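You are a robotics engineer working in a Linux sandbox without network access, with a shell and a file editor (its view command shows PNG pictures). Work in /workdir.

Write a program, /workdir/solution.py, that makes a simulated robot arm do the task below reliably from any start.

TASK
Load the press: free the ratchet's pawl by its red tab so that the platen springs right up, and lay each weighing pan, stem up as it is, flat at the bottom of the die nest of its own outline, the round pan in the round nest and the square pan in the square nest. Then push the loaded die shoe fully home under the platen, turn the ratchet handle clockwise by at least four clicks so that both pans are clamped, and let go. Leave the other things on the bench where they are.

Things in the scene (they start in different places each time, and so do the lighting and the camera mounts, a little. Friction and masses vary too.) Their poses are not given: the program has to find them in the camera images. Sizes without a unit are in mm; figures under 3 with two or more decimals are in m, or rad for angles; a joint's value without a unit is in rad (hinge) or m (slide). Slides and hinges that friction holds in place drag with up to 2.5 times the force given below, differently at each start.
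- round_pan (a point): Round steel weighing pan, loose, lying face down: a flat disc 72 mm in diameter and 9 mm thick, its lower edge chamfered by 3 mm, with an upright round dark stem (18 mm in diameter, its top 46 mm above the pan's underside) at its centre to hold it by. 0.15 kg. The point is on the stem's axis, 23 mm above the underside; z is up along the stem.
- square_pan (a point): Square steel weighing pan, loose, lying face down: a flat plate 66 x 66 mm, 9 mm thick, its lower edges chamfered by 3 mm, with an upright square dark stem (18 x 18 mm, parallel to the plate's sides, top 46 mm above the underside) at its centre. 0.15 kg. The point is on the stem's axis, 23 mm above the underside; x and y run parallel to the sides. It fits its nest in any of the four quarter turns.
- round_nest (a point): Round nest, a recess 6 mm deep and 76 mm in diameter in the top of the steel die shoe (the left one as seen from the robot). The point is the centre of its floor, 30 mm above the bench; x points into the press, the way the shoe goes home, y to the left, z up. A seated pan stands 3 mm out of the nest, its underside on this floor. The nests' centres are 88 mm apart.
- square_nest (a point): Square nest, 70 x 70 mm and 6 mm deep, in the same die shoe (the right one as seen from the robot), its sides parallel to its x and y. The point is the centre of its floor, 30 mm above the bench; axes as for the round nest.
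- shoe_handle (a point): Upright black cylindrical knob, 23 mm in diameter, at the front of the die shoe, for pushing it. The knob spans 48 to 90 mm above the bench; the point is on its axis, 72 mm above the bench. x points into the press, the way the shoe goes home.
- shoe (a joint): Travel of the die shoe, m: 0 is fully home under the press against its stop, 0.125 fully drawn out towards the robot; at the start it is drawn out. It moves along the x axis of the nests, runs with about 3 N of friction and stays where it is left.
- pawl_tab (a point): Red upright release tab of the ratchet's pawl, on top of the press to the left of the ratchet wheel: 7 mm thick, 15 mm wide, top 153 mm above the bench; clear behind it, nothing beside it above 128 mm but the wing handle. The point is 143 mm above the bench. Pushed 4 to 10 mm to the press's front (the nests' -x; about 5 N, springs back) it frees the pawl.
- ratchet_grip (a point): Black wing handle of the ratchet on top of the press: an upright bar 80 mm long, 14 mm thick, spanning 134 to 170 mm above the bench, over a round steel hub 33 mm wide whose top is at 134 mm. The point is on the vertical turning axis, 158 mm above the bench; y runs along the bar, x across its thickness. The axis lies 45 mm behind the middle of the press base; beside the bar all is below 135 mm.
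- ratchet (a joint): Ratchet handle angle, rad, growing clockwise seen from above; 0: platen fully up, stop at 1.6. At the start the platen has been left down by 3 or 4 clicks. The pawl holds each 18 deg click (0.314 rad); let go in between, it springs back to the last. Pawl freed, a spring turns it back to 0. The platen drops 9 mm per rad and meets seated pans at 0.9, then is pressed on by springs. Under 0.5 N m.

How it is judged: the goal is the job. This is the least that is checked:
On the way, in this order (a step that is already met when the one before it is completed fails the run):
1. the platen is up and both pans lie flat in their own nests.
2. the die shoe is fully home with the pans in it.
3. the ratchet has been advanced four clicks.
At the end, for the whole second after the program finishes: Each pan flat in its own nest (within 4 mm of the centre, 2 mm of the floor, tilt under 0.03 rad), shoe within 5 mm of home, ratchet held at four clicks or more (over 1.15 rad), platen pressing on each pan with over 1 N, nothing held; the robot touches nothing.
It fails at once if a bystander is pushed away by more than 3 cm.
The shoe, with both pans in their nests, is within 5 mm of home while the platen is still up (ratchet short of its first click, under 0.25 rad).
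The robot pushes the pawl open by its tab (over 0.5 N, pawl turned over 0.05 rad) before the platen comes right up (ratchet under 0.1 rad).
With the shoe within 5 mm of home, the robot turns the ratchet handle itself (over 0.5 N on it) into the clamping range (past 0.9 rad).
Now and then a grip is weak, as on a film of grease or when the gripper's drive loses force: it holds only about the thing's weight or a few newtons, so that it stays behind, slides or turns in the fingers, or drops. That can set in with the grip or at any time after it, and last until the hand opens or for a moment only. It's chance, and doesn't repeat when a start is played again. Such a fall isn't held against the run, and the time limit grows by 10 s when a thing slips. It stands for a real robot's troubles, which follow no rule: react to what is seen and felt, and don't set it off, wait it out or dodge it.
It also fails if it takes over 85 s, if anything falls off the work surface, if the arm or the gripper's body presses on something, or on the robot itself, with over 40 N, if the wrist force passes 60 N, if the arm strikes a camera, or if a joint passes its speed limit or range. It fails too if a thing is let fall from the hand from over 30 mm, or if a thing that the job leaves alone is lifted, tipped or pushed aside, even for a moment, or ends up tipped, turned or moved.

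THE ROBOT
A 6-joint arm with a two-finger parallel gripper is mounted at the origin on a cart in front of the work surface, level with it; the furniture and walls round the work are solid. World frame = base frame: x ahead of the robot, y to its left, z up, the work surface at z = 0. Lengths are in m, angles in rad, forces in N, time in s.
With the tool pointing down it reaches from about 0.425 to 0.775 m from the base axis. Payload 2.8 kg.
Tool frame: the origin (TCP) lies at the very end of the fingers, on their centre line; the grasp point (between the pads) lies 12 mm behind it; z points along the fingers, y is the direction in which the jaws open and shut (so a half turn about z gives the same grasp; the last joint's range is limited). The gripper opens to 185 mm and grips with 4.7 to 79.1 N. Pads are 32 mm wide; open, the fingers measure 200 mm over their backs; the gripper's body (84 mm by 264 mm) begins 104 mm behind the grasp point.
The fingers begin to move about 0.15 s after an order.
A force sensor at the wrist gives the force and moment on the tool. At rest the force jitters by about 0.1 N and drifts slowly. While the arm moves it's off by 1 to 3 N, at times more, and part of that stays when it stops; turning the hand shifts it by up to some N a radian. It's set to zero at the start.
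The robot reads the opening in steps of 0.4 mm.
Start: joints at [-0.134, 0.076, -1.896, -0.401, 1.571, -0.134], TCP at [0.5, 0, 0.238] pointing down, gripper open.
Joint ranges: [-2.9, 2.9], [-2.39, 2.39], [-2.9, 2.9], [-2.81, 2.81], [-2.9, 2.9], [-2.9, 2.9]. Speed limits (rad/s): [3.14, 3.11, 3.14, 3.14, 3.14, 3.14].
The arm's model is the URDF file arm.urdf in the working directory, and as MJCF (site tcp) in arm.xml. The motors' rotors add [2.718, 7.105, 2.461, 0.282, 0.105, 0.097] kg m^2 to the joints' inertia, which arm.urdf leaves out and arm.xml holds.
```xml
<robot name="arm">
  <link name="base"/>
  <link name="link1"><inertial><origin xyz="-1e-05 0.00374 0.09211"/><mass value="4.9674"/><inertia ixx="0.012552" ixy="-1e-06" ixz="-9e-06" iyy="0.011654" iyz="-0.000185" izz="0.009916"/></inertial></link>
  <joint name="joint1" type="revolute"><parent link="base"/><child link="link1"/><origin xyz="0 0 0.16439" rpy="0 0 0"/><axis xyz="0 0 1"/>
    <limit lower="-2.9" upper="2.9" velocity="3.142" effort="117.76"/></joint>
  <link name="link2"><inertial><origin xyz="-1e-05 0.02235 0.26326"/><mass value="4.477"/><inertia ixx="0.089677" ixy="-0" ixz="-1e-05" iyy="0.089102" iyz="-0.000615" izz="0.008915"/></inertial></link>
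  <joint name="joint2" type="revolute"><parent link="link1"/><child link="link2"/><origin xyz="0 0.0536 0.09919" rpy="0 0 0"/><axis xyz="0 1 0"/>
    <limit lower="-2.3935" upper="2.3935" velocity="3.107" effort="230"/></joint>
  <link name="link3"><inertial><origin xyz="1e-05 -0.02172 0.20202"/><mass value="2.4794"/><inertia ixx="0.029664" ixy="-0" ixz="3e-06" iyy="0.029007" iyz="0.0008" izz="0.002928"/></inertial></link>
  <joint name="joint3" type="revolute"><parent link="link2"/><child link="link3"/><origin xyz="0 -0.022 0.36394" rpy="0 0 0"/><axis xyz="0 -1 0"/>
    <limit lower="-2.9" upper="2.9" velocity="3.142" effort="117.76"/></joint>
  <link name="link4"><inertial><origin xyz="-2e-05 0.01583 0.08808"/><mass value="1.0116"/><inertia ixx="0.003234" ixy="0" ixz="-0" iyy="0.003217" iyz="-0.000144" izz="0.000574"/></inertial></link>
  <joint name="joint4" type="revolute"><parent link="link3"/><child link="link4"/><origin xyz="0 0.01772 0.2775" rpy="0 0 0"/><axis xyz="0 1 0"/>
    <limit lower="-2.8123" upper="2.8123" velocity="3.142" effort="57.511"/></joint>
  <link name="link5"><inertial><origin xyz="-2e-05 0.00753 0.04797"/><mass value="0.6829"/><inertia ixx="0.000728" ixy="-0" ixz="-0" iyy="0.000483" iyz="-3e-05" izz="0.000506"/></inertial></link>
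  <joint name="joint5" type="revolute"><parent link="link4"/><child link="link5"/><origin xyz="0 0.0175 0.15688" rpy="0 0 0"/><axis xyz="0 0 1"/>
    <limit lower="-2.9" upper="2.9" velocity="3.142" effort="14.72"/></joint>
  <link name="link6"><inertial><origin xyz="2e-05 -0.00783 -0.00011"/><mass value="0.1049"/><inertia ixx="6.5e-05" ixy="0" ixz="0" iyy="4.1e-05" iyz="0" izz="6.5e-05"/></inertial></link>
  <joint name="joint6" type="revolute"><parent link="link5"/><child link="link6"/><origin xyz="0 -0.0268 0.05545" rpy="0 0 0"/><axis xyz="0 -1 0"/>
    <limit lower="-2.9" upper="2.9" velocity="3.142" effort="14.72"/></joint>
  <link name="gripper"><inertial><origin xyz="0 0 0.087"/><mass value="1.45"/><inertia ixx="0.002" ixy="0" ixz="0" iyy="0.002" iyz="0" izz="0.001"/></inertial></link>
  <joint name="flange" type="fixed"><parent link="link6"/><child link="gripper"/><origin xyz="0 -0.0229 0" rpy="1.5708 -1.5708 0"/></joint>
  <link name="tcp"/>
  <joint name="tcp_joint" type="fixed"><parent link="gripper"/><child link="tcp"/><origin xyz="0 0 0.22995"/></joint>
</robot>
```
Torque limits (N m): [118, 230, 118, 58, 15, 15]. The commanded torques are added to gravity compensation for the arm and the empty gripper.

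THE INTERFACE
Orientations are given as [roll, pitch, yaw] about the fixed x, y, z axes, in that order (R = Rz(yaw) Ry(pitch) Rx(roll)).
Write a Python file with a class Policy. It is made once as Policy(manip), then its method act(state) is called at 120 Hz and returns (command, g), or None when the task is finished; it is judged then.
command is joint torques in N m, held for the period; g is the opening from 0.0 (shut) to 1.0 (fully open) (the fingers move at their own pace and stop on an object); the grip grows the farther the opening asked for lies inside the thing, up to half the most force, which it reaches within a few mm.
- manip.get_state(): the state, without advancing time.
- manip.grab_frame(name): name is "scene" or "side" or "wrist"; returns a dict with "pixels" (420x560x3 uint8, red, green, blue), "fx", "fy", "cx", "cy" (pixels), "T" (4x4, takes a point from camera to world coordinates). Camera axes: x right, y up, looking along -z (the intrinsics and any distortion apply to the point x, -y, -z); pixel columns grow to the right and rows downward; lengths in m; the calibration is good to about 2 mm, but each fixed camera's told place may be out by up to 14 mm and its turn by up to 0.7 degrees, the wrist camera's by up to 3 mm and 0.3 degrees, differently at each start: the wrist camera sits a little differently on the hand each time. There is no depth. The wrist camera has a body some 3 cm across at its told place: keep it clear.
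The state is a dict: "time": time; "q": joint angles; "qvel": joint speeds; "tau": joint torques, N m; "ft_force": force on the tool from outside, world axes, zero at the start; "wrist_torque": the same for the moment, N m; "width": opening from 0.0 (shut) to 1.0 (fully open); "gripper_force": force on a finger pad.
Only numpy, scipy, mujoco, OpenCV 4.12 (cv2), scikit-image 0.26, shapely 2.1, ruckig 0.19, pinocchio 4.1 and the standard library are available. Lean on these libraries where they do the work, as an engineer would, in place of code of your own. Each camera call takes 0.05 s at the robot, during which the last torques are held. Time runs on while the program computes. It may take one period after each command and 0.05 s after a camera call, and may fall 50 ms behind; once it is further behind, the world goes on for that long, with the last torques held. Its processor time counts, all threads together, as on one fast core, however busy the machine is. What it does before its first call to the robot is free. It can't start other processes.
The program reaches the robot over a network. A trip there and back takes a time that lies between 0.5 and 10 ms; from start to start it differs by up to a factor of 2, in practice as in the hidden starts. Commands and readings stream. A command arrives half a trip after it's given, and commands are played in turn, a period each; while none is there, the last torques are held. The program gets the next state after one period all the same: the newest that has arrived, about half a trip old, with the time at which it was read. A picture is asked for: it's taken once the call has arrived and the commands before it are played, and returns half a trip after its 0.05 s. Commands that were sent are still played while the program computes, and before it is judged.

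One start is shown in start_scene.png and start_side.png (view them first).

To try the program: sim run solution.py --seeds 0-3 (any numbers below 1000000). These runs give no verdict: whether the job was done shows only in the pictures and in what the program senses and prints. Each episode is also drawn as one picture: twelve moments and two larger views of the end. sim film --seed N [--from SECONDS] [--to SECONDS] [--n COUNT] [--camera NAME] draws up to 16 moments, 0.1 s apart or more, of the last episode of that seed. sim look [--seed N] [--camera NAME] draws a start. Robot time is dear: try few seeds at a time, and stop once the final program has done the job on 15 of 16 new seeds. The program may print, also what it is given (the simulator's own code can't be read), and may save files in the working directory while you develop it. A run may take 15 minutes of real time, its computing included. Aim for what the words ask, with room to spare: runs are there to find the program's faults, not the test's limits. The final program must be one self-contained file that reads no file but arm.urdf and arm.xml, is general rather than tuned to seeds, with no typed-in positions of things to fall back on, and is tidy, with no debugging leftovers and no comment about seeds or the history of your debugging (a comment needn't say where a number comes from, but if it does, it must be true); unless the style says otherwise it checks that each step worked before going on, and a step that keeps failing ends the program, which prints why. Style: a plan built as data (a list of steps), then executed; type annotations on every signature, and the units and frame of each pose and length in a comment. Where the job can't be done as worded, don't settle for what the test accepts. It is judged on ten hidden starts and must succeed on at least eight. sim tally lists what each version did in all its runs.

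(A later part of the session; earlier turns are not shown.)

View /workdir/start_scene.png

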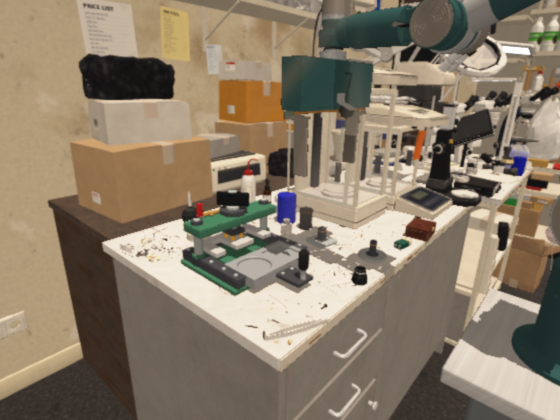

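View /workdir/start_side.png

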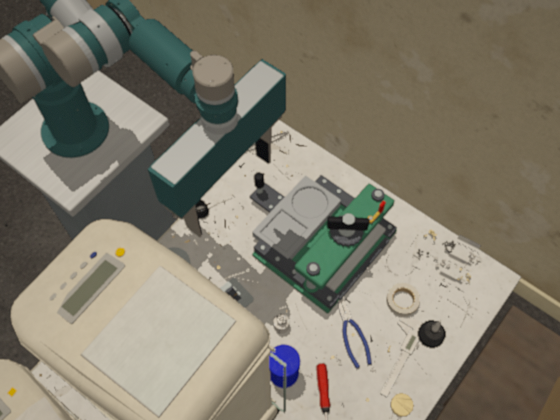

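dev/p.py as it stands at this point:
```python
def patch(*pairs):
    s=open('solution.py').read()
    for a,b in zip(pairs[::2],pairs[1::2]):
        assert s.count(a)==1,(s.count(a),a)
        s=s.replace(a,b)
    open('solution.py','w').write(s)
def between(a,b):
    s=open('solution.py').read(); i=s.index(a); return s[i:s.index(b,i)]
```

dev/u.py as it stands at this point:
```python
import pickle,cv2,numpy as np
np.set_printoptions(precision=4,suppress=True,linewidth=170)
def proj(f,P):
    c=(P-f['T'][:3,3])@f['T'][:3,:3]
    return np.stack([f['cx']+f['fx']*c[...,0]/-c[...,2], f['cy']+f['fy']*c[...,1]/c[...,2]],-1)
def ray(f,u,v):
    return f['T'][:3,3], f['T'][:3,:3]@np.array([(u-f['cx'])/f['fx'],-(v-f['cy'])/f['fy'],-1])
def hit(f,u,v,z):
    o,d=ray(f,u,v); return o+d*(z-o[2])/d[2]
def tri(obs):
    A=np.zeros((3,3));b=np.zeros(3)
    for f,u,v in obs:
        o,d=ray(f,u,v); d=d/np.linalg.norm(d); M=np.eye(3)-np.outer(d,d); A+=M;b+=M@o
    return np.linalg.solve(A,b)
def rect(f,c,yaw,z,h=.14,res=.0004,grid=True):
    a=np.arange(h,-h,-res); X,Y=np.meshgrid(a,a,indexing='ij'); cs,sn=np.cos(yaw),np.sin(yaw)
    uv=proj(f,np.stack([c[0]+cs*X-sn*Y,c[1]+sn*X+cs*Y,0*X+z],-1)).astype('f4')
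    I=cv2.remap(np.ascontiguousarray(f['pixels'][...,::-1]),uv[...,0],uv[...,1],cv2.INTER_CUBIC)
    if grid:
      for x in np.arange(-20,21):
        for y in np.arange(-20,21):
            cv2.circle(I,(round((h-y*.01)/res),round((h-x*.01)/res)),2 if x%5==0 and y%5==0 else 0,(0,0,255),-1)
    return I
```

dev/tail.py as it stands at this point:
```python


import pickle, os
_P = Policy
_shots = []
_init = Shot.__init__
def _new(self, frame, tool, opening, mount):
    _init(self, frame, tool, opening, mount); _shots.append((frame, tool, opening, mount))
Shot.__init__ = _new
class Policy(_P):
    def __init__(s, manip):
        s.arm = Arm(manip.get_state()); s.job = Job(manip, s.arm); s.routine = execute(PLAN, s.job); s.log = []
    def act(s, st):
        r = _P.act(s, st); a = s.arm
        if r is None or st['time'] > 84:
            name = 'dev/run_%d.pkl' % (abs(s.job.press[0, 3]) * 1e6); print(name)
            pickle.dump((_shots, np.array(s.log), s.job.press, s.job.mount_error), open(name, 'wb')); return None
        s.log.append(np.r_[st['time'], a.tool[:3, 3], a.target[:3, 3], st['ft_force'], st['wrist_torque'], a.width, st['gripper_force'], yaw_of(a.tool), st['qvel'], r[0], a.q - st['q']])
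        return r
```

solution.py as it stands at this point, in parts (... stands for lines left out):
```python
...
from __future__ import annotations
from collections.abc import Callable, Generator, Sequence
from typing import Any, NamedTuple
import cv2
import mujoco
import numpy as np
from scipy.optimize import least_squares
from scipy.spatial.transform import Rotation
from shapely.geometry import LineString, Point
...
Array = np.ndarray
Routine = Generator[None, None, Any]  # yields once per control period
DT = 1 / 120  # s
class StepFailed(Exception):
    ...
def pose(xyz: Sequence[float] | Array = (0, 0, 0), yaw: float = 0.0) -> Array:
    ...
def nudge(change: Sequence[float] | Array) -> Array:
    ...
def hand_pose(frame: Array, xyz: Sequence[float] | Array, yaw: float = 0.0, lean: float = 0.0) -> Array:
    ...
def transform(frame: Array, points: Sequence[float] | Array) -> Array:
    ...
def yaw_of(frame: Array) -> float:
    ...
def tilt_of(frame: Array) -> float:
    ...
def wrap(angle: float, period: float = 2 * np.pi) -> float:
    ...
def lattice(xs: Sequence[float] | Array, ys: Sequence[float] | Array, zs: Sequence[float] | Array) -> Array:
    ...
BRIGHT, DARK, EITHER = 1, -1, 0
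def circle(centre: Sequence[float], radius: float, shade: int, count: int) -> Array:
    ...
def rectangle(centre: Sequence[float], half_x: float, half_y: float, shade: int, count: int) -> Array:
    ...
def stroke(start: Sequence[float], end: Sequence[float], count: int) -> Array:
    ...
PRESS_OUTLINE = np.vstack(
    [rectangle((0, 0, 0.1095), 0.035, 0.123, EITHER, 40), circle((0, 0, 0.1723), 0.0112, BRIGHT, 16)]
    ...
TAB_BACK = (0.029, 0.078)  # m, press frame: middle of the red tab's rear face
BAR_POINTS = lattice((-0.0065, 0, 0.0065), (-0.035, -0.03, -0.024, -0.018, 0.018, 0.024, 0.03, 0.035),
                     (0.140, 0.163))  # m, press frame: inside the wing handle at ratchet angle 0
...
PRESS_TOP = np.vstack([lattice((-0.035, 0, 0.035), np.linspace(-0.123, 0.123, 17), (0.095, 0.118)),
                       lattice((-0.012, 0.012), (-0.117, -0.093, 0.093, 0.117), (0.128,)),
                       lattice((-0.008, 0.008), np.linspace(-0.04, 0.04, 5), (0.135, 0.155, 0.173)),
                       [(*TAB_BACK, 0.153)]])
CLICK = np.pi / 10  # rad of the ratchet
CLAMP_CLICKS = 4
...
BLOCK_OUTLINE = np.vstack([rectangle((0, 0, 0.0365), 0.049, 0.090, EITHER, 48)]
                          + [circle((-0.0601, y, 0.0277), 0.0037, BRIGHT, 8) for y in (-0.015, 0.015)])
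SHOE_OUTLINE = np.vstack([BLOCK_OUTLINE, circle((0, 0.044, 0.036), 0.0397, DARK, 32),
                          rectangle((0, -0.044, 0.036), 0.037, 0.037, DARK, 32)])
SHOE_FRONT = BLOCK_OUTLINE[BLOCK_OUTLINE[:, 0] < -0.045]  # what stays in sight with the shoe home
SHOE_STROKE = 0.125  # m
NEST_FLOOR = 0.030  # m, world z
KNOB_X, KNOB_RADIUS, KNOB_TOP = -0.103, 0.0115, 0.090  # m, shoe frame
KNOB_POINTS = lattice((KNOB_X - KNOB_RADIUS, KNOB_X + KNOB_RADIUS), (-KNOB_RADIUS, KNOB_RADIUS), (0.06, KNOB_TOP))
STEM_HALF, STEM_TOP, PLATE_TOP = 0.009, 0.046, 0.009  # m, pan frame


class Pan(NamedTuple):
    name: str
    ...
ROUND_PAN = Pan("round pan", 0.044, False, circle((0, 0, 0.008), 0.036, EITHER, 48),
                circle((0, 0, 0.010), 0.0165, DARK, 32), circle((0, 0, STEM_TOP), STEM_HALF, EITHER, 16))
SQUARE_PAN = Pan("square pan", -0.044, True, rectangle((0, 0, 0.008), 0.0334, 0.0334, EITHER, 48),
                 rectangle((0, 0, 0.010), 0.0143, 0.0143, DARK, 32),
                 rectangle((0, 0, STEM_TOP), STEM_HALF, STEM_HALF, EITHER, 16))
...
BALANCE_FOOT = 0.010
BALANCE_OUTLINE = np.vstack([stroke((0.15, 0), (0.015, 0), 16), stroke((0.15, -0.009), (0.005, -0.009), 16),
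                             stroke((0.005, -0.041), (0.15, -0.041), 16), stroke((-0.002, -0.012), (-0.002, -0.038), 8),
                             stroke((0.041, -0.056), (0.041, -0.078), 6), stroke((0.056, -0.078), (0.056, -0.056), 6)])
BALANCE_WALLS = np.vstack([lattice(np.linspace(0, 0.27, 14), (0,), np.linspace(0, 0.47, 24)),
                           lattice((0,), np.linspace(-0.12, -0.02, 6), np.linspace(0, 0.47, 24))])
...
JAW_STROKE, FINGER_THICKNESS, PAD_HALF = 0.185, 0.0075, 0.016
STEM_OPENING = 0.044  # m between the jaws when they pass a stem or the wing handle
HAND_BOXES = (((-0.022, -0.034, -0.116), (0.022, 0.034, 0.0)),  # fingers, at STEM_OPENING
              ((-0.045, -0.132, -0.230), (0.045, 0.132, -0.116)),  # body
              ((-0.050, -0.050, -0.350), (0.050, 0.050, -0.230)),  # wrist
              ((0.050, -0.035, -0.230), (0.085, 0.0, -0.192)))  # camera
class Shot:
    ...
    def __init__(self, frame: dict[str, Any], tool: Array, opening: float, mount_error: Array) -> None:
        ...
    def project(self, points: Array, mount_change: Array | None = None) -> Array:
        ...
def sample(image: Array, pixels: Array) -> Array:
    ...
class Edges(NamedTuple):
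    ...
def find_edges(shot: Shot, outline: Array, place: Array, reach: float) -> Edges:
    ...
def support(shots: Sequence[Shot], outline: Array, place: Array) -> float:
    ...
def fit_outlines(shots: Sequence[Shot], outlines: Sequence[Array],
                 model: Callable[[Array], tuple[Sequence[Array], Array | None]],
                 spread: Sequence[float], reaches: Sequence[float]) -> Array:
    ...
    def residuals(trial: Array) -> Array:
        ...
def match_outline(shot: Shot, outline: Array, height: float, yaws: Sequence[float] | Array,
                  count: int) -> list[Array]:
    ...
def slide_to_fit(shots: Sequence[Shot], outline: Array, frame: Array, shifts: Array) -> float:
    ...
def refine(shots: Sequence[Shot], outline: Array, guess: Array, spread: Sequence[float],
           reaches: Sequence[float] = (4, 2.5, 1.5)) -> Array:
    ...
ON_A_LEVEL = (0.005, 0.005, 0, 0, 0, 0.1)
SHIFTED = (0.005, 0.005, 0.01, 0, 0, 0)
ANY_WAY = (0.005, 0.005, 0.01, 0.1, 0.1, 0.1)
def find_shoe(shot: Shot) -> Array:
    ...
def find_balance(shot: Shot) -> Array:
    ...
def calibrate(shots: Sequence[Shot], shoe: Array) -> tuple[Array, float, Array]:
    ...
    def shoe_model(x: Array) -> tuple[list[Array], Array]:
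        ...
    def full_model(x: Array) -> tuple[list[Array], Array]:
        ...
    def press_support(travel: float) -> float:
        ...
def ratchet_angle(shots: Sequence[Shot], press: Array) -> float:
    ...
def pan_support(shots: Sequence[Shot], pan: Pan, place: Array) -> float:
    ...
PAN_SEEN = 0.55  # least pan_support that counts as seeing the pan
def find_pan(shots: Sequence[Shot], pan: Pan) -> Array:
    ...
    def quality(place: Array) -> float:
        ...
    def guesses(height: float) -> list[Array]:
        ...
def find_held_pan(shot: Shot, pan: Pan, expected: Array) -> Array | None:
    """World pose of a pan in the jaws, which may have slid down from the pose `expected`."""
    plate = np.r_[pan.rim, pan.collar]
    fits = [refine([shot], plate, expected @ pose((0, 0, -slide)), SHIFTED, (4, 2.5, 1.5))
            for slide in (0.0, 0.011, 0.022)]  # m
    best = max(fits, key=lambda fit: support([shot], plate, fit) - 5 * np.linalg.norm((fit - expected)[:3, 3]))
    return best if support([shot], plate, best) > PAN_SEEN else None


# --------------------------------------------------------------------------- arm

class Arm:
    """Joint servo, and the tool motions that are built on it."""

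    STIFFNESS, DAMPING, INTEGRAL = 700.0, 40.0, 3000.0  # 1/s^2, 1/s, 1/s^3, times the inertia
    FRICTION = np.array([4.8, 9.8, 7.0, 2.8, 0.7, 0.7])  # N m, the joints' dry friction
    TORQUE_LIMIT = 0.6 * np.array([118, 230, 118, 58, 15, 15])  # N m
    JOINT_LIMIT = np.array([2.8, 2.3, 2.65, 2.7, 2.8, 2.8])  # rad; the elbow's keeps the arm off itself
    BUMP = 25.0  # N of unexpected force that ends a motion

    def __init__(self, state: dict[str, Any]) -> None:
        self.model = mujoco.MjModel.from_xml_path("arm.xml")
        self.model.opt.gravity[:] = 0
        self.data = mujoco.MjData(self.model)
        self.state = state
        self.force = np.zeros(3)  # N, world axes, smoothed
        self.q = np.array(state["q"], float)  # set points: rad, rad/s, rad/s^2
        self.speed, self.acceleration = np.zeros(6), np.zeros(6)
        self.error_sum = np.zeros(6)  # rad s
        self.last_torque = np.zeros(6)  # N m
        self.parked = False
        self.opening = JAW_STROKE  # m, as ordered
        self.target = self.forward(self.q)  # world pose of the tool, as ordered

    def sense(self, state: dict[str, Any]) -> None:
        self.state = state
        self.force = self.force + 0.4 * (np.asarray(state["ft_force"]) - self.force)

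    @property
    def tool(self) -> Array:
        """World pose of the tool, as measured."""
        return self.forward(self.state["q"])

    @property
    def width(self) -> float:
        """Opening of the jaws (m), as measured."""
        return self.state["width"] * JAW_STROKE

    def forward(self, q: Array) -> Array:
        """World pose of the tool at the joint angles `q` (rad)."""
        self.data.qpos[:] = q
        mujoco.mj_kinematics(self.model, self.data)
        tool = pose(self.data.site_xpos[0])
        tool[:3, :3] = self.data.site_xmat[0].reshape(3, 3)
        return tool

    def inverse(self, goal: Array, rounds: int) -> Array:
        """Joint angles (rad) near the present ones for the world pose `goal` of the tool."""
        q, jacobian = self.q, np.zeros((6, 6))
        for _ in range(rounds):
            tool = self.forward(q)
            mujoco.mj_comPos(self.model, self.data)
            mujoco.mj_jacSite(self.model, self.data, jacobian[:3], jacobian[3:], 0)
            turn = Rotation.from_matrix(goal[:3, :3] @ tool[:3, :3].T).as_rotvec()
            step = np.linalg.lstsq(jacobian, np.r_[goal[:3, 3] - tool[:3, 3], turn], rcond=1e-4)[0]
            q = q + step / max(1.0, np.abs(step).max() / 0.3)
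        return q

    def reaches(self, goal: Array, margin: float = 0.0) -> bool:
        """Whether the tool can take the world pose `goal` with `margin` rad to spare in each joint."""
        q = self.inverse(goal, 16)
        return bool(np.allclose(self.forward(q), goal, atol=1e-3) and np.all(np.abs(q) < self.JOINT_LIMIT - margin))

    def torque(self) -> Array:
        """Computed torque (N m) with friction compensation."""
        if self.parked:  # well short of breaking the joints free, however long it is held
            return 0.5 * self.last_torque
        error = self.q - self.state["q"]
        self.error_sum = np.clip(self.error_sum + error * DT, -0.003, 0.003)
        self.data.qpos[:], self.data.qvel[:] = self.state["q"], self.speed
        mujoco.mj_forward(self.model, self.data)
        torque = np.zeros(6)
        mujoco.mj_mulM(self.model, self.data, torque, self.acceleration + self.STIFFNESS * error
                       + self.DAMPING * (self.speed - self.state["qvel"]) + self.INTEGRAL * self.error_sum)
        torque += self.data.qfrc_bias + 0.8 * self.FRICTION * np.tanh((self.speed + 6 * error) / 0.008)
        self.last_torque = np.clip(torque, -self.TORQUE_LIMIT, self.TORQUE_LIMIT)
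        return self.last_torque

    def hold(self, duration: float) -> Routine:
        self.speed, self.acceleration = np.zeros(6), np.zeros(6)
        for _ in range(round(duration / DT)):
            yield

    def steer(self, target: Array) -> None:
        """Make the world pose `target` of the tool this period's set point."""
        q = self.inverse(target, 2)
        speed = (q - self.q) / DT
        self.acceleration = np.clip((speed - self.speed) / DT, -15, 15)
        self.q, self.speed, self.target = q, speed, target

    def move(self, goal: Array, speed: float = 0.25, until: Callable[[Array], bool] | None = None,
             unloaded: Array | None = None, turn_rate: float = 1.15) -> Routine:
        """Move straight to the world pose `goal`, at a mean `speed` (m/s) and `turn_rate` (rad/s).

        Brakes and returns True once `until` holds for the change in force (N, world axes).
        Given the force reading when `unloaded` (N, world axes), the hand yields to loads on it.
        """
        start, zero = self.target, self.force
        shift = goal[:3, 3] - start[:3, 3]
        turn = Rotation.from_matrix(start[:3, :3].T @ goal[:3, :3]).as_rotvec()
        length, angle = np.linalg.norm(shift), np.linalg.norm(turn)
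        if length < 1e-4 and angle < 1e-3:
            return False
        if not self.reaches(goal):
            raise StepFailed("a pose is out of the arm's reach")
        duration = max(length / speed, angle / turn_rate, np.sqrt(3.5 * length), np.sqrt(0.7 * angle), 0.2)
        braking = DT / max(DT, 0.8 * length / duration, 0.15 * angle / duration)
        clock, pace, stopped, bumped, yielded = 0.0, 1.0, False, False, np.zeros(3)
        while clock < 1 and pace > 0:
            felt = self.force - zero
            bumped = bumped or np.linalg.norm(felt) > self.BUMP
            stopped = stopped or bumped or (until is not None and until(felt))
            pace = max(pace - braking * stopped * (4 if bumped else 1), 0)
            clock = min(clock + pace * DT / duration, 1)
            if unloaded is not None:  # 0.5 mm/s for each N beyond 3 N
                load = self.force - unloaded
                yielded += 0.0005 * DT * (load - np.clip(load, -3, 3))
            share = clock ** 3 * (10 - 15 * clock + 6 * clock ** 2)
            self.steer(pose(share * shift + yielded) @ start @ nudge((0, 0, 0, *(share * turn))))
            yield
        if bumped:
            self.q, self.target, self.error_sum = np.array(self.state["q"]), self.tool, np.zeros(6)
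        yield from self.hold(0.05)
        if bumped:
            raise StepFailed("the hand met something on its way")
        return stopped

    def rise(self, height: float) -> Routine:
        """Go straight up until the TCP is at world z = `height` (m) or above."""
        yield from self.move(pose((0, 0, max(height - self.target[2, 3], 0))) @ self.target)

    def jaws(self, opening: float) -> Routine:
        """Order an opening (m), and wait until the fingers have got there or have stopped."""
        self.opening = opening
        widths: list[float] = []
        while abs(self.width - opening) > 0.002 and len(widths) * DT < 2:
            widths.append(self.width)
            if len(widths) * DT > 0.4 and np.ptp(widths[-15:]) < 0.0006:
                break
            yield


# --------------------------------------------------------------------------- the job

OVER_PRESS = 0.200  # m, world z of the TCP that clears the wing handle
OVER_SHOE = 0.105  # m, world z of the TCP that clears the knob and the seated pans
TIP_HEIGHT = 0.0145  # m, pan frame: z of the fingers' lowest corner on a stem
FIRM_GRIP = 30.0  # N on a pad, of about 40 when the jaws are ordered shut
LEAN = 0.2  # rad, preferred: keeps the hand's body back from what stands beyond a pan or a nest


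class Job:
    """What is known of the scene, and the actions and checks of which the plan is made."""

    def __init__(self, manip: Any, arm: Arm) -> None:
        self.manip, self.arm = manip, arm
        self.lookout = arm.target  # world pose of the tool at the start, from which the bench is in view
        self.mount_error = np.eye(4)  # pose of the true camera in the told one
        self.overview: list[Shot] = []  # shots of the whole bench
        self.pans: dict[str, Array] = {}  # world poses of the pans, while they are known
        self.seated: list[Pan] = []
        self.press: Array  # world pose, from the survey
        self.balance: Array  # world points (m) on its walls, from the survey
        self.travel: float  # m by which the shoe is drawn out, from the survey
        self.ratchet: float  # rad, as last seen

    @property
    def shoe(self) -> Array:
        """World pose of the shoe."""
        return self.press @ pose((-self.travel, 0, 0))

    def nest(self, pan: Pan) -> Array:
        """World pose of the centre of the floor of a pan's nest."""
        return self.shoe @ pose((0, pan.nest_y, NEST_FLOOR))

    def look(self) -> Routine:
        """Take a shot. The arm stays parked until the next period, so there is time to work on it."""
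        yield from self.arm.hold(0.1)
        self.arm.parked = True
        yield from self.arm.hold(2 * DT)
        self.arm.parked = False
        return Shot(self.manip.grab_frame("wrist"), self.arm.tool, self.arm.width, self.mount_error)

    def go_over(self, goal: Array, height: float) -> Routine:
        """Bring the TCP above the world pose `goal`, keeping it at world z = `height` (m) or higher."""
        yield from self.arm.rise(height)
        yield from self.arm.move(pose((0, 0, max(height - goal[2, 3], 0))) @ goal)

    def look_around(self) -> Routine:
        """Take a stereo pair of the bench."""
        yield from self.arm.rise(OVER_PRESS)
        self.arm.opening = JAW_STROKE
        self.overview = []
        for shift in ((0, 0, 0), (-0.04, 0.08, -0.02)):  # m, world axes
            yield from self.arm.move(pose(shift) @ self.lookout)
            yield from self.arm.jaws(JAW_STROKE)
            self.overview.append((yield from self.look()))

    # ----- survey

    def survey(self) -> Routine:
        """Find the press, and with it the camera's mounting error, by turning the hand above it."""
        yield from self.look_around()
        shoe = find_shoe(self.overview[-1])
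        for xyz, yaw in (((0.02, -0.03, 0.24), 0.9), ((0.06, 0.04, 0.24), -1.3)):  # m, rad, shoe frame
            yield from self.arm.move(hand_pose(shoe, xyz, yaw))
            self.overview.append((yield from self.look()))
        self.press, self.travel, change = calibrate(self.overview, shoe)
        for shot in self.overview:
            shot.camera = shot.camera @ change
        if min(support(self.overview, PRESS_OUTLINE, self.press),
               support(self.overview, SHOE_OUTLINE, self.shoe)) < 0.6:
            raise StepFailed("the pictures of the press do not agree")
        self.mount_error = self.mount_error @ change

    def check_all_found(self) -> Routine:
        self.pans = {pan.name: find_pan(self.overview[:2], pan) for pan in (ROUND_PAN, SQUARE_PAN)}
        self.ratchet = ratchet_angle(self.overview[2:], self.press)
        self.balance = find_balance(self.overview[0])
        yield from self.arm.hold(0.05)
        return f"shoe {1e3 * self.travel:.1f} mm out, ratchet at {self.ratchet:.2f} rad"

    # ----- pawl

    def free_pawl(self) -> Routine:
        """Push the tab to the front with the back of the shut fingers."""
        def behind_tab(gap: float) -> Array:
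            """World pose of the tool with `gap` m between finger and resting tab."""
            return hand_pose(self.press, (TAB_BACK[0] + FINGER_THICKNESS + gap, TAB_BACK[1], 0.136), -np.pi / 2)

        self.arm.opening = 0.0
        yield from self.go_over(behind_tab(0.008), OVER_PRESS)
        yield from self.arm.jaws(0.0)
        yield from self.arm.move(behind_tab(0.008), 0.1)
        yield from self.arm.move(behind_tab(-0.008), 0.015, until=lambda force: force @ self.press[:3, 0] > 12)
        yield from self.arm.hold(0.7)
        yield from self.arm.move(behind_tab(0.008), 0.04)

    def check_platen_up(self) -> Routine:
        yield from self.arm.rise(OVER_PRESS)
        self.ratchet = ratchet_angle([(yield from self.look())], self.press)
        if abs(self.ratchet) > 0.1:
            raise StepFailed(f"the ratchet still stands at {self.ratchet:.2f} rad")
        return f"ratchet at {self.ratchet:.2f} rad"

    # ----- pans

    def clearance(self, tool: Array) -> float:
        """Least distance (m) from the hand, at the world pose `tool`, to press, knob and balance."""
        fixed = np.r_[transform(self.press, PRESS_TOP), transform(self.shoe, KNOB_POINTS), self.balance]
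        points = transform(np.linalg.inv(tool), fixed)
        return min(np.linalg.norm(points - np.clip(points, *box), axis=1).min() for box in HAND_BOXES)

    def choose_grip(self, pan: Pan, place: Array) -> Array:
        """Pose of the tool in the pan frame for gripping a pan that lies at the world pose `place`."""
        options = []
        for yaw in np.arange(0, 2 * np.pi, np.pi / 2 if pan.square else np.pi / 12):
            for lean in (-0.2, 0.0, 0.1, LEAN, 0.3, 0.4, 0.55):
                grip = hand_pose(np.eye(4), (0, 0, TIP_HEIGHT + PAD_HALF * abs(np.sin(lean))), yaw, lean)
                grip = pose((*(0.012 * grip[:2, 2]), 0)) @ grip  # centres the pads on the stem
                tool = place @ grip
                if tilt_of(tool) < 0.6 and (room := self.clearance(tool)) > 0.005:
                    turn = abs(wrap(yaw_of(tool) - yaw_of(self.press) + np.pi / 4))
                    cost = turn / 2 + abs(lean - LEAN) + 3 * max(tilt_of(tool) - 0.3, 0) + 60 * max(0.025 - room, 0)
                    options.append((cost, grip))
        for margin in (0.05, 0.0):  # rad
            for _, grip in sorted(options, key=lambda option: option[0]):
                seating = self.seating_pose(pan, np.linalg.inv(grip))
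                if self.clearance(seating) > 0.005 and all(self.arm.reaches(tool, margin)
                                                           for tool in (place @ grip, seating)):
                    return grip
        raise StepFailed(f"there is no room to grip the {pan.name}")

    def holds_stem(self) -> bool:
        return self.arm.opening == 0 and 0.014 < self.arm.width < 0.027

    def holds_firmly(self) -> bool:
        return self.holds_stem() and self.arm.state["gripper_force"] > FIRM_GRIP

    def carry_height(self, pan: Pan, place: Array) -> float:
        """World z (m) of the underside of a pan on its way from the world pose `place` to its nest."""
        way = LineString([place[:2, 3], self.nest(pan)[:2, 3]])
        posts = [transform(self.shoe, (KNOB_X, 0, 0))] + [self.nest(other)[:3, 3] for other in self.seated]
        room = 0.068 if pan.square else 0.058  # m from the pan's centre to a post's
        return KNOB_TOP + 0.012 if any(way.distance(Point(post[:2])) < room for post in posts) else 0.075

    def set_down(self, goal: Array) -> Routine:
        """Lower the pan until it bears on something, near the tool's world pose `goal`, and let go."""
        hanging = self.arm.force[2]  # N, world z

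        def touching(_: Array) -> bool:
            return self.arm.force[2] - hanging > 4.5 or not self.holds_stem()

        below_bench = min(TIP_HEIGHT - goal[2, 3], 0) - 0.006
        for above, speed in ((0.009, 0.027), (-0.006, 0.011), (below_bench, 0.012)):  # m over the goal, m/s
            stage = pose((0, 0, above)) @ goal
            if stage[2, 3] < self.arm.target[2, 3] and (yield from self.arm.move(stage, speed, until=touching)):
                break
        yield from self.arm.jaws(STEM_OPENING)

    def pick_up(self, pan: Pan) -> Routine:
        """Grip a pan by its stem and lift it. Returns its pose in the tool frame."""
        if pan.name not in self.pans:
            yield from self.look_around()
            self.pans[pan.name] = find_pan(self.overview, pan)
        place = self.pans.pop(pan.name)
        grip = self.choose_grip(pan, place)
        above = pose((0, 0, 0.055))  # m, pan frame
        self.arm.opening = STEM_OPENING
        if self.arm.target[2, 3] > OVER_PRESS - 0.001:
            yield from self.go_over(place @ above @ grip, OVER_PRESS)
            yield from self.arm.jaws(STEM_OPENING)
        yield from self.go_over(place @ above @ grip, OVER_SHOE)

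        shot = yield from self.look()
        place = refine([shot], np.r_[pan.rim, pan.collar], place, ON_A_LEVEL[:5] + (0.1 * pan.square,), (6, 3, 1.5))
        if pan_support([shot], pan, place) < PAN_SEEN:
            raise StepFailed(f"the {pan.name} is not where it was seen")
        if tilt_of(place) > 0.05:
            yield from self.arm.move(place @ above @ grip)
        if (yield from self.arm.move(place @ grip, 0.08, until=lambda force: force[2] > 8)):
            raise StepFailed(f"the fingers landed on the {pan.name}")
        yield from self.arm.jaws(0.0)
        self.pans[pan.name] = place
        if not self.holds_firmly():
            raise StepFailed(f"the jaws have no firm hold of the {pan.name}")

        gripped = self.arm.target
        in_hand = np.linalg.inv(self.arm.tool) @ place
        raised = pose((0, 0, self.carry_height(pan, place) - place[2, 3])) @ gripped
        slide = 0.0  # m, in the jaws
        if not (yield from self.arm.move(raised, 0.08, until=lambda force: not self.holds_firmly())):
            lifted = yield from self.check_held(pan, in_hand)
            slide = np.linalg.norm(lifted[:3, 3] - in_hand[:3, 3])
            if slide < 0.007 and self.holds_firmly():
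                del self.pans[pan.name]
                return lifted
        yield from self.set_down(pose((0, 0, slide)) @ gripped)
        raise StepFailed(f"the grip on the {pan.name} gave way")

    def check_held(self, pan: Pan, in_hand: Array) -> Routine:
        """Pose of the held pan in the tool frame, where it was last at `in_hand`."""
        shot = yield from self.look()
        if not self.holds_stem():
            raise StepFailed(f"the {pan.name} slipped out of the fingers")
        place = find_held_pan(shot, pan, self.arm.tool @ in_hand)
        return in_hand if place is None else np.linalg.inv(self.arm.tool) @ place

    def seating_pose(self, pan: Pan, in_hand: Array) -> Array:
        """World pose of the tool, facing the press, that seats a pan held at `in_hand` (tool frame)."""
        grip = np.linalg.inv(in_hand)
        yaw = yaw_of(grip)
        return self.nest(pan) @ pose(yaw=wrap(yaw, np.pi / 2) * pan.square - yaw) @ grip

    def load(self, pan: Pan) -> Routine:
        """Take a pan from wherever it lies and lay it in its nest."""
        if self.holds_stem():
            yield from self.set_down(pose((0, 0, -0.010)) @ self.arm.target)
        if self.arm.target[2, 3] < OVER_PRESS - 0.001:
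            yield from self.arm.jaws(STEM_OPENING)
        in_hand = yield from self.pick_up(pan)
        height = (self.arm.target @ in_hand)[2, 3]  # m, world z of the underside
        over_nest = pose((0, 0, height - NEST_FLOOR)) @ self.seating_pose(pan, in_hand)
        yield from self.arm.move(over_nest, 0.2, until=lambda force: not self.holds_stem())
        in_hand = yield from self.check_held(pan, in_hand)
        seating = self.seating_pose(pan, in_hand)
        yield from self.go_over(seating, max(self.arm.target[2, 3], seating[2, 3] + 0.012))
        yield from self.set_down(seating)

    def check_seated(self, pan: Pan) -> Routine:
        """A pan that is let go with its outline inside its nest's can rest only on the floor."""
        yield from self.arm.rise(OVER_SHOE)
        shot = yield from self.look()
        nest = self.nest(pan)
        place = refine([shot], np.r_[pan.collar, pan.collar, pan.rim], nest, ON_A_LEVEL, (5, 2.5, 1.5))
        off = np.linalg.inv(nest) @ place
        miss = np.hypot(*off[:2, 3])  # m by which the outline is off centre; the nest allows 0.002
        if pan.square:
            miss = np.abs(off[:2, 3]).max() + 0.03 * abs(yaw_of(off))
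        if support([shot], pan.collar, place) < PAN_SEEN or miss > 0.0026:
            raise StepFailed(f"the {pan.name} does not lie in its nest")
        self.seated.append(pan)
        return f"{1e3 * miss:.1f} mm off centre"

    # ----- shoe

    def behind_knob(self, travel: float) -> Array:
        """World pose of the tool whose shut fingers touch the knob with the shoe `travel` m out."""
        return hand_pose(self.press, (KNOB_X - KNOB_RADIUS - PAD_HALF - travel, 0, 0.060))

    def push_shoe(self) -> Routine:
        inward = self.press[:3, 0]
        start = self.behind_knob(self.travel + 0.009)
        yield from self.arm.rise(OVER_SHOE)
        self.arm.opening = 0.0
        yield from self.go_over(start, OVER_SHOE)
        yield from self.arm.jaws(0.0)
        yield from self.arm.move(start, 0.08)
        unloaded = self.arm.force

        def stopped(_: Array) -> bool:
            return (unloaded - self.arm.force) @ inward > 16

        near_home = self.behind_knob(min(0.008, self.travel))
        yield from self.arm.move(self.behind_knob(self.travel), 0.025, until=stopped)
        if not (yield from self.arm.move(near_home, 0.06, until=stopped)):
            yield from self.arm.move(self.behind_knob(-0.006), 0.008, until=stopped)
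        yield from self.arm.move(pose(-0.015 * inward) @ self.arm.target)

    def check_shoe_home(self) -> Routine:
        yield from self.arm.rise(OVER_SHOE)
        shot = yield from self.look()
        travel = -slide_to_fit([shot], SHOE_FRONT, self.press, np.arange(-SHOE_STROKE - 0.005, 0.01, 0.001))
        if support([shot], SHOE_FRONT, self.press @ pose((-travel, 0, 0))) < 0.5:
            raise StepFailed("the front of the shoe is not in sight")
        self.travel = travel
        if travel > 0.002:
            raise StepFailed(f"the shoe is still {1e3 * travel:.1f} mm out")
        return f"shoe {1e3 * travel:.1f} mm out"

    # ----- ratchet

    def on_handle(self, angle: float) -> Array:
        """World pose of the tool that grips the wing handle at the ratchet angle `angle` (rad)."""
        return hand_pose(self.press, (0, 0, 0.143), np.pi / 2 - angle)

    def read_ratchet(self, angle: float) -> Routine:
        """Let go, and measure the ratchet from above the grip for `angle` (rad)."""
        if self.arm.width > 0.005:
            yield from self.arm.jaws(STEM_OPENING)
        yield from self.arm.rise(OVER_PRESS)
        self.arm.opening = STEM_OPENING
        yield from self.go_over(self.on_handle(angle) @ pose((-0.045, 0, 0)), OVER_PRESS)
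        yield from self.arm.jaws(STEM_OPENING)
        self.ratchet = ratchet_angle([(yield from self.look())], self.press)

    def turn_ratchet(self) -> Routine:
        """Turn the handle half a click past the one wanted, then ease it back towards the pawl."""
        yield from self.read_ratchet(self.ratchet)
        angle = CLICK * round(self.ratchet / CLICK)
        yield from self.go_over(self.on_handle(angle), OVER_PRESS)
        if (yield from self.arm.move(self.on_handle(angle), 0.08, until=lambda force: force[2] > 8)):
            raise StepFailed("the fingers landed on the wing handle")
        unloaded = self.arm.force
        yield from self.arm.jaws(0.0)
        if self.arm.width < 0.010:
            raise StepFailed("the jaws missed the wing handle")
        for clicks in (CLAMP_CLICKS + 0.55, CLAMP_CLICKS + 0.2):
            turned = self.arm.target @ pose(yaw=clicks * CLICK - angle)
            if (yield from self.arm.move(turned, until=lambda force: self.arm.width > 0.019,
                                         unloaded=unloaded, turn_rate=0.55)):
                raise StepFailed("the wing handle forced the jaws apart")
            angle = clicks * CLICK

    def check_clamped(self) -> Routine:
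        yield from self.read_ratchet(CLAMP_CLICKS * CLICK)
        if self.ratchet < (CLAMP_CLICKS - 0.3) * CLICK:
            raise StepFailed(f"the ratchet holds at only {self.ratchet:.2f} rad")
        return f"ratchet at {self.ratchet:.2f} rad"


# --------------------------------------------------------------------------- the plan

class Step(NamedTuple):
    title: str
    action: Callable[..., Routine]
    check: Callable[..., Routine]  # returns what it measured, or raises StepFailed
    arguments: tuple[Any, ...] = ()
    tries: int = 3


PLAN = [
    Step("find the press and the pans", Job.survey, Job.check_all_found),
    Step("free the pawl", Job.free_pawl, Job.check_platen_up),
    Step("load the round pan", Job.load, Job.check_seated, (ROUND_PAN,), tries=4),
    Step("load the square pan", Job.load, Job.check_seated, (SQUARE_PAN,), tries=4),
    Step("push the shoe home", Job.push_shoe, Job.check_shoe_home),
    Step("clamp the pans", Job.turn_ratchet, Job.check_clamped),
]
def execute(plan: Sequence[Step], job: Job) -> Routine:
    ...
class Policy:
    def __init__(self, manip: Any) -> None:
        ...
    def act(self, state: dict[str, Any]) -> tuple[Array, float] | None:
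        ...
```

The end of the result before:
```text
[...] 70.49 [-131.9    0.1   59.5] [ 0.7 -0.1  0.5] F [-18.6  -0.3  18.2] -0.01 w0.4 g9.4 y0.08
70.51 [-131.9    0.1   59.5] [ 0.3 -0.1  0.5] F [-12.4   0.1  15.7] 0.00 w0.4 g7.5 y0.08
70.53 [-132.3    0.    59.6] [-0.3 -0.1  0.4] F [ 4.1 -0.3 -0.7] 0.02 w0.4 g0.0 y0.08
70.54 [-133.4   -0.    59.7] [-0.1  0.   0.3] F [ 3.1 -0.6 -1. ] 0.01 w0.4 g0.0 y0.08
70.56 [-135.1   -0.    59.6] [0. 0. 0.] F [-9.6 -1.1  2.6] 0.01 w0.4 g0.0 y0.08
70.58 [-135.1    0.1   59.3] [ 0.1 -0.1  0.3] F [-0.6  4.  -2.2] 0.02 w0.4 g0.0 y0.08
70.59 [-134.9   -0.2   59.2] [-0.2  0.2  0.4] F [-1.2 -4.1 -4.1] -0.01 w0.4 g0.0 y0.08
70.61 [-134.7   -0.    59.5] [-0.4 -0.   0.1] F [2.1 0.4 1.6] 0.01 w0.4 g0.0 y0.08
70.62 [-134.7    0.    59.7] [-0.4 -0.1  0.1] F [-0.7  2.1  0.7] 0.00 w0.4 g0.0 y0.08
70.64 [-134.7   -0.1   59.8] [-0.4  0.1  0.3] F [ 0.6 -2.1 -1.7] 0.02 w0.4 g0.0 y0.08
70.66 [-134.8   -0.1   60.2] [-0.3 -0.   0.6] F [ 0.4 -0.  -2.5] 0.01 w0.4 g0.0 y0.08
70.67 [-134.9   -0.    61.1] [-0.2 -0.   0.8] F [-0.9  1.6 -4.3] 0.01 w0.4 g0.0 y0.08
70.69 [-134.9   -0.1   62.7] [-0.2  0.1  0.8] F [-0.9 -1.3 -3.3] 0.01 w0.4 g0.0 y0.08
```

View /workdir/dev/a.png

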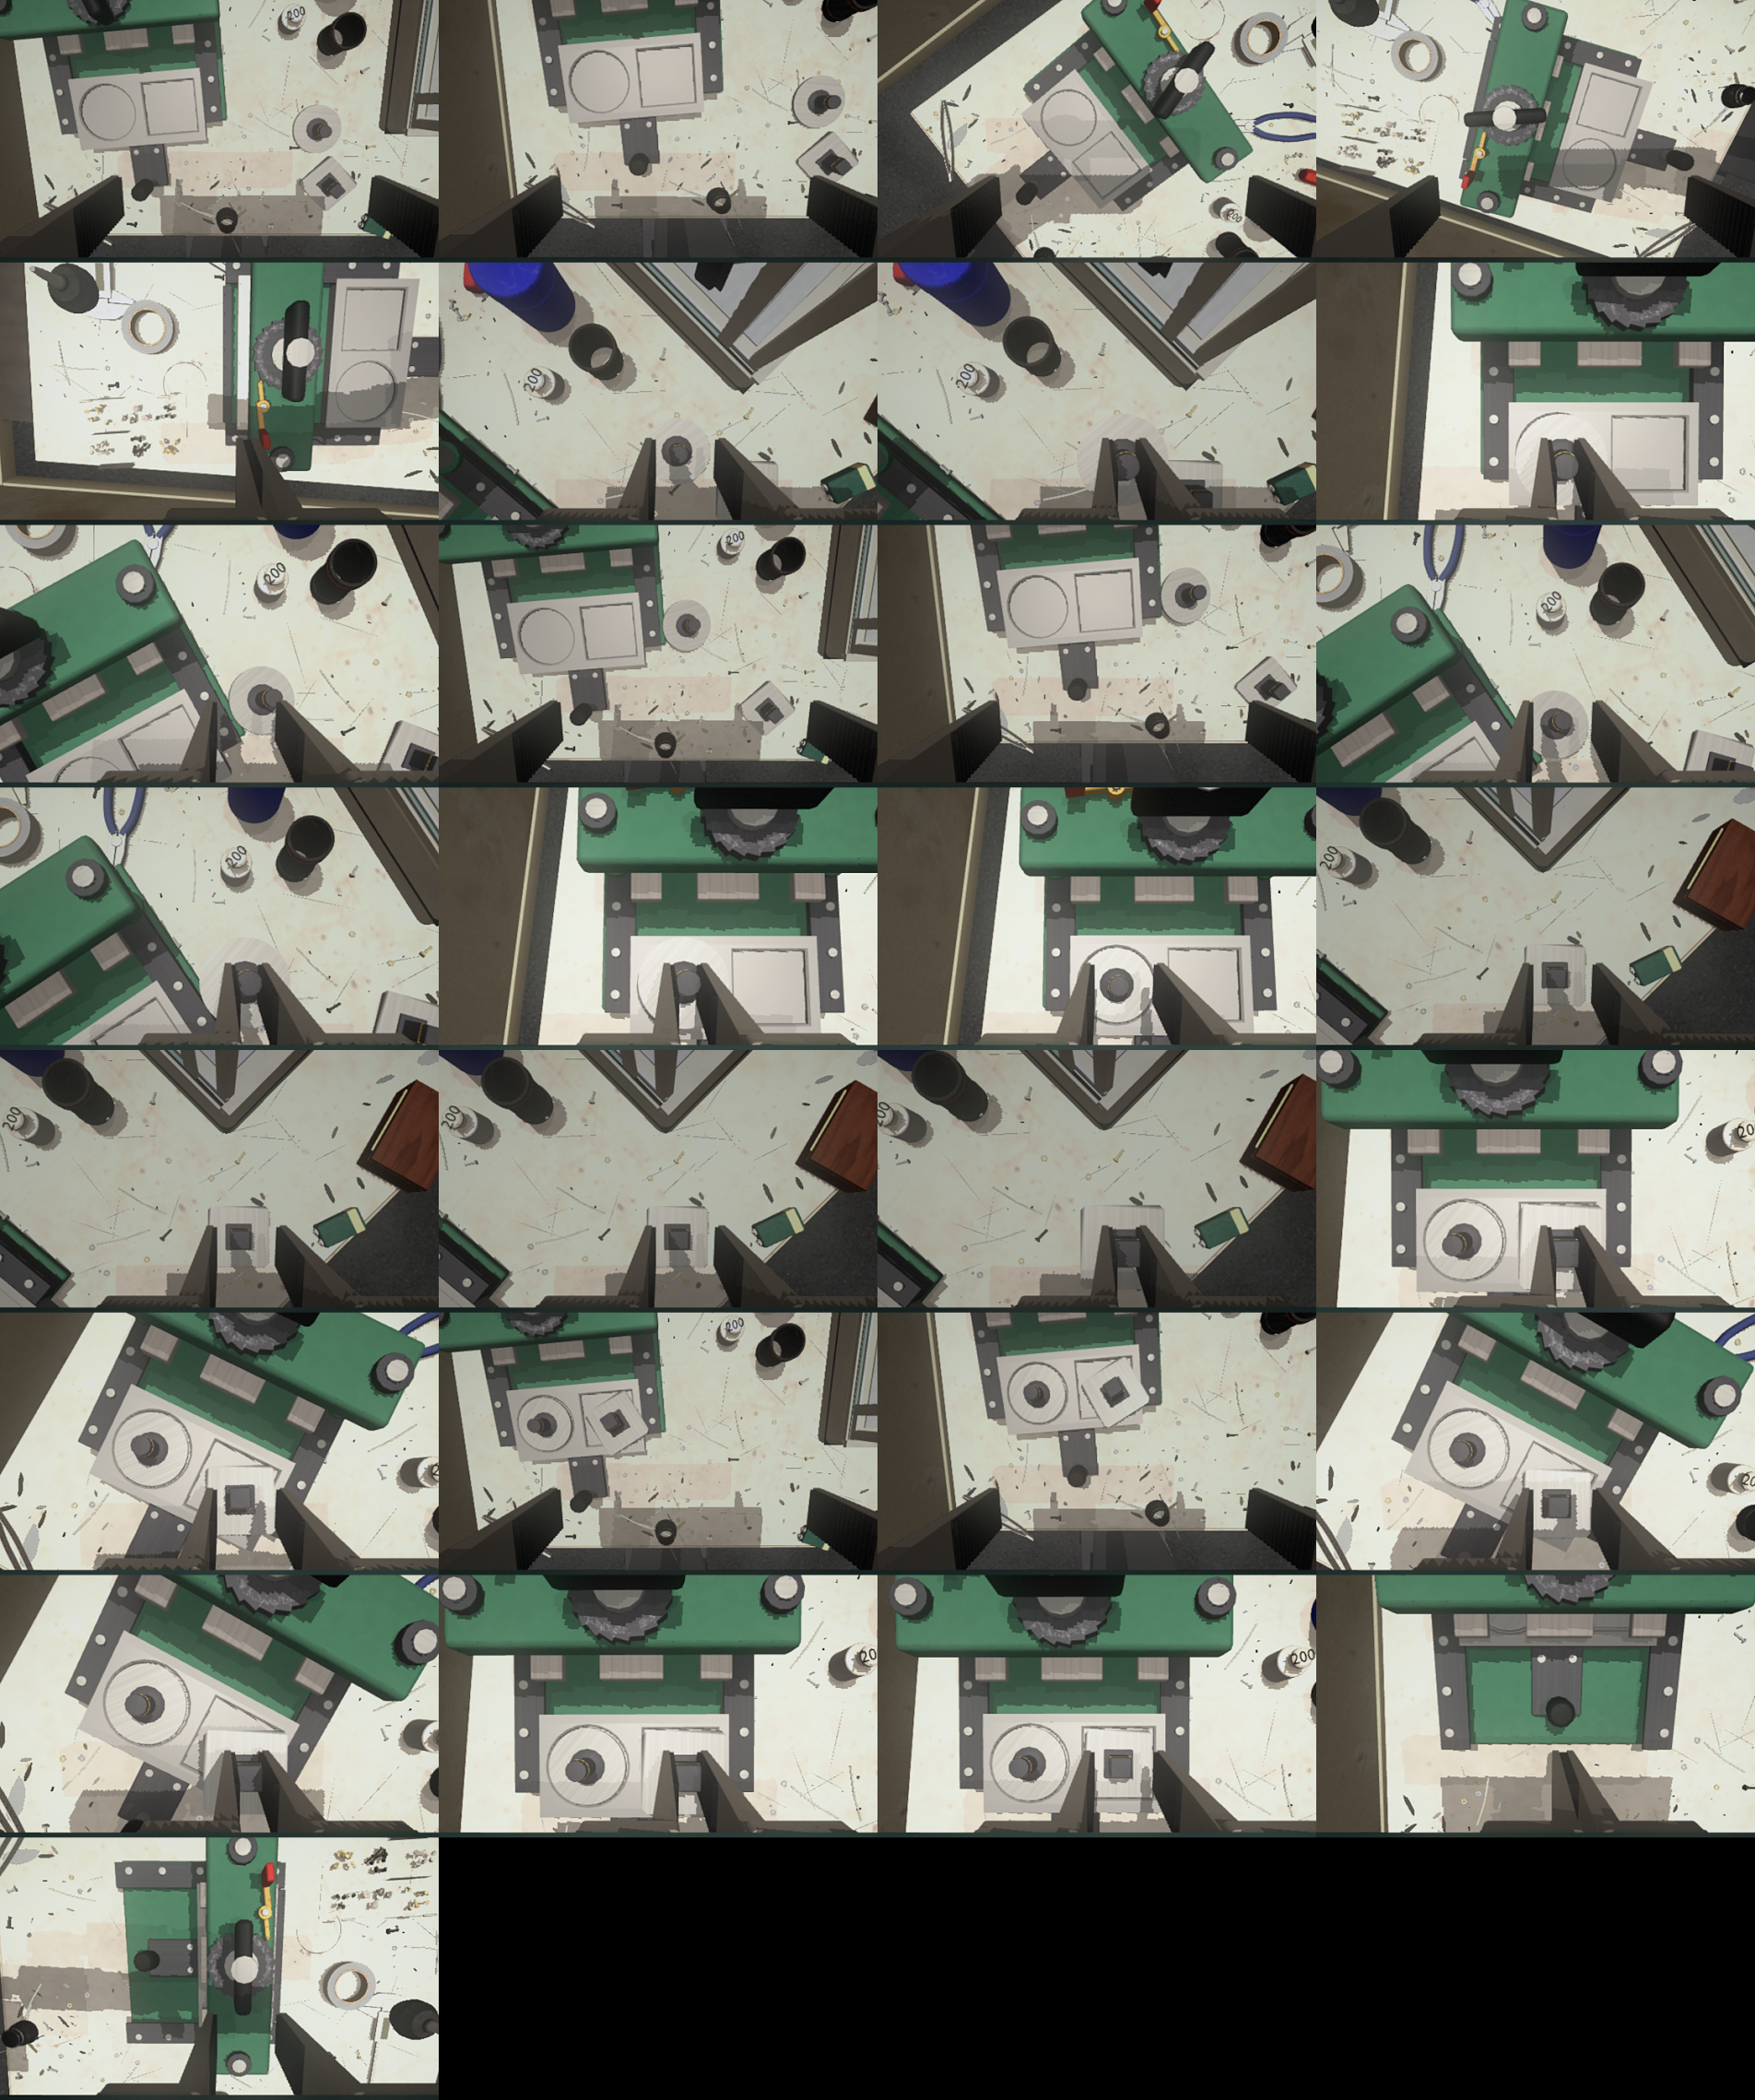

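```bash
cd /workdir; set -e; PYTHONPATH=dev python - <<'E'
from p import *
patch(between('    def set_down','        hanging ='),'''    def set_down(self, goal: Array, lowest: float = TIP_HEIGHT - 0.002) -> Routine:
        """Lower the pan until it bears on something, near the tool's world pose `goal`, and let go.

        `lowest` is the world z (m) of the TCP at which the pan is sure to be down.
        """
''',
between('        below_bench =','            if stage[2, 3] <'),'''        for height, speed in ((goal[2, 3] + 0.009, 0.027), (goal[2, 3] - 0.006, 0.011), (lowest, 0.012)):  # m, m/s
            stage = pose((0, 0, max(height, lowest) - goal[2, 3])) @ goal
''',
'self.set_down(pose((0, 0, slide)) @ gripped)','self.set_down(pose((0, 0, slide)) @ gripped, lowest=gripped[2, 3])',
'slide < 0.007','slide < 0.012',
'BUMP = 25.0','BUMP = 30.0',
'KNOB_X, KNOB_RADIUS, KNOB_TOP = -0.103','KNOB_X, KNOB_RADIUS, KNOB_TOP = -0.104',
'(unloaded - self.arm.force) @ inward > 16','(unloaded - self.arm.force) @ inward > 13',
'min(0.008, self.travel)','min(0.004, self.travel)',
'''        if not (yield from self.arm.move(near_home, 0.06, until=stopped)):
            yield from self.arm.move(self.behind_knob(-0.006), 0.008, until=stopped)
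        yield from self.arm.move(pose(-0.015 * inward) @ self.arm.target)''','''        if not (yield from self.arm.move(near_home, 0.06, until=stopped)):
            yield from self.arm.move(self.behind_knob(-0.004), 0.005, until=stopped)
        yield from self.arm.move(pose(-0.015 * inward) @ self.arm.target, 0.04)''',
'(ROUND_PAN,), tries=4','(ROUND_PAN,), tries=6','(SQUARE_PAN,), tries=4','(SQUARE_PAN,), tries=6','Job.check_clamped)','Job.check_clamped, tries=4)')
E
cat > dev/t4.py <<'E'
import sys,time; sys.path.insert(0,'.')
from u import *
import solution as S
rng=np.random.default_rng(1);U=rng.uniform;I=[]
def ring(r,z,sq):
    if sq: return S.lattice((-r,r),(-r,r),(z,))
    return S.circle((0,0,z),r,0,40)[:,:3]
for n in range(36):
    sh,L,press,m=pickle.load(open('dev/run_%d.pkl'%(670008,679702)[n%2],'rb'));sq=(n//2)%2;pan=(S.ROUND_PAN,S.SQUARE_PAN)[sq]
    real=S.find_pan([S.Shot(*s[:3],m) for s in sh[:2]],pan)
    t=(.1,.25,.4,.55)[n%4] if n<24 else U(.4,.6)
    P=press@S.pose((U(-.15,-.09),-.149 if t>.2 else U(-.08,.05),.034*np.sin(t) if t>.2 else .034))@S.nudge((0,0,0,t,U(-.1,.1),0))@S.pose(yaw=U(0,1.5));ss=[]
    for s in sh[:2]:
        a=S.Shot(*s[:3],m);im=s[0]['pixels'].copy()
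        def d(p,c,P=P): cv2.fillConvexPoly(big,cv2.convexHull(((a.project(S.transform(P,p))+.5)*4).astype('i4')),c)
        big=cv2.resize(im,None,fx=4,fy=4,interpolation=0);r=.033 if sq else .036
        d(ring(.055,.02,0),(190,190,180),real)
        d(np.r_[ring(r,.003,sq),ring(r,.009,sq)],(110,110,110));d(ring(r,.009,sq),(170,168,168));d(ring(.0143 if sq else .0165,.01,sq),(70,70,72))
        d(np.r_[ring(.009,.01,sq),ring(.009,.046,sq)],(35,35,35));d(ring(.009,.046,sq),(70,70,72))
        im=cv2.resize(big,(560,420),interpolation=3);ss.append(S.Shot(dict(s[0],pixels=im),s[1],s[2],m))
    t0=time.process_time()
    try:
        Q=S.find_pan(ss,pan);o=np.linalg.inv(P)@Q;print(sq,'%.2f'%t,(S.transform(o,(0,0,.03))*1e3).round(1),'tilt err %.2f'%S.tilt_of(o),'%.2f %.2f'%(S.pan_support(ss,pan,Q),S.pan_support(ss,pan,P)),'%.1fs'%(time.process_time()-t0))
    except S.StepFailed as e: print(sq,'%.2f'%t,'FAIL',S.pan_support(ss,pan,P))
E
OMP_NUM_THREADS=1 python dev/t4.py
```

```text
0 0.10 [-0.2 -0.1 31.1] tilt err 0.00 0.93 0.91 4.5s
0 0.25 [ 0.4  0.1 31. ] tilt err 0.01 0.91 0.90 1.0s
1 0.40 [ 0.   0.3 31.2] tilt err 0.04 0.76 0.89 3.7s
1 0.55 [ 2.2  3.  36.2] tilt err 0.16 0.60 0.81 3.7s
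0 0.10 [ 0.3  0.5 31.2] tilt err 0.03 0.88 0.87 1.3s
0 0.25 [ 0.2  0.3 31.1] tilt err 0.01 0.90 0.90 2.0s
1 0.40 [-1.4  0.8 27.2] tilt err 0.08 0.85 0.89 3.5s
1 0.55 FAIL 0.8434605985166113
0 0.10 [ 1.  -0.3 30.3] tilt err 0.04 0.90 0.88 1.2s
0 0.25 [ 0.3  0.2 31.4] tilt err 0.00 0.91 0.91 1.3s
1 0.40 [-0.2  0.  29.9] tilt err 0.00 0.87 0.86 1.8s
1 0.55 FAIL 0.8299410119600871
0 0.10 [ 0.1 -0.1 31. ] tilt err 0.01 0.96 0.95 1.2s
0 0.25 [ 0.2  0.5 31.1] tilt err 0.01 0.91 0.90 1.2s
1 0.40 [ 0.1 -0.  30.2] tilt err 0.01 0.86 0.86 1.8s
1 0.55 FAIL 0.7887143415077477
0 0.10 [-0.  -0.4 31.5] tilt err 0.01 0.93 0.91 1.0s
0 0.25 [ 0.3  0.3 31.1] tilt err 0.01 0.93 0.92 1.1s
1 0.40 [ 0.4 10.6 30.1] tilt err 0.52 0.74 0.88 1.4s
1 0.55 FAIL 0.816297216602711
0 0.10 [ 1.1  0.7 30.8] tilt err 0.06 0.81 0.80 2.4s
0 0.25 [ 0.3  0.4 31.1] tilt err 0.01 0.92 0.89 1.4s
1 0.40 [-1.1  0.7 28.1] tilt err 0.06 0.87 0.89 2.2s
1 0.55 [-1.6  0.3 30.8] tilt err 0.21 0.64 0.86 1.7s
0 0.57 [-0.  -0.  30.3] tilt err 0.01 0.91 0.90 1.3s
0 0.55 [-0.  -0.4 30. ] tilt err 0.02 0.88 0.89 1.1s
1 0.57 [-1.9  1.5 13.7] tilt err 0.57 0.56 0.84 2.4s
1 0.54 [ 0.  -1.6 30.1] tilt err 0.10 0.71 0.88 2.8s
0 0.45 [ 0.3  0.2 30.8] tilt err 0.02 0.89 0.89 1.2s
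0 0.48 [ 0.1  0.1 30.4] tilt err 0.01 0.91 0.93 1.2s
1 0.57 FAIL 0.8414320011147662
1 0.51 [-0.6  1.1 14.9] tilt err 0.52 0.59 0.89 1.8s
0 0.45 [ 0.4  0.1 30.9] tilt err 0.02 0.90 0.90 1.0s
0 0.54 [-0.2 -0.3 30. ] tilt err 0.02 0.91 0.88 1.2s
1 0.53 [-0.7  2.  30. ] tilt err 0.12 0.69 0.85 1.7s
1 0.55 FAIL 0.8679027643309666
```

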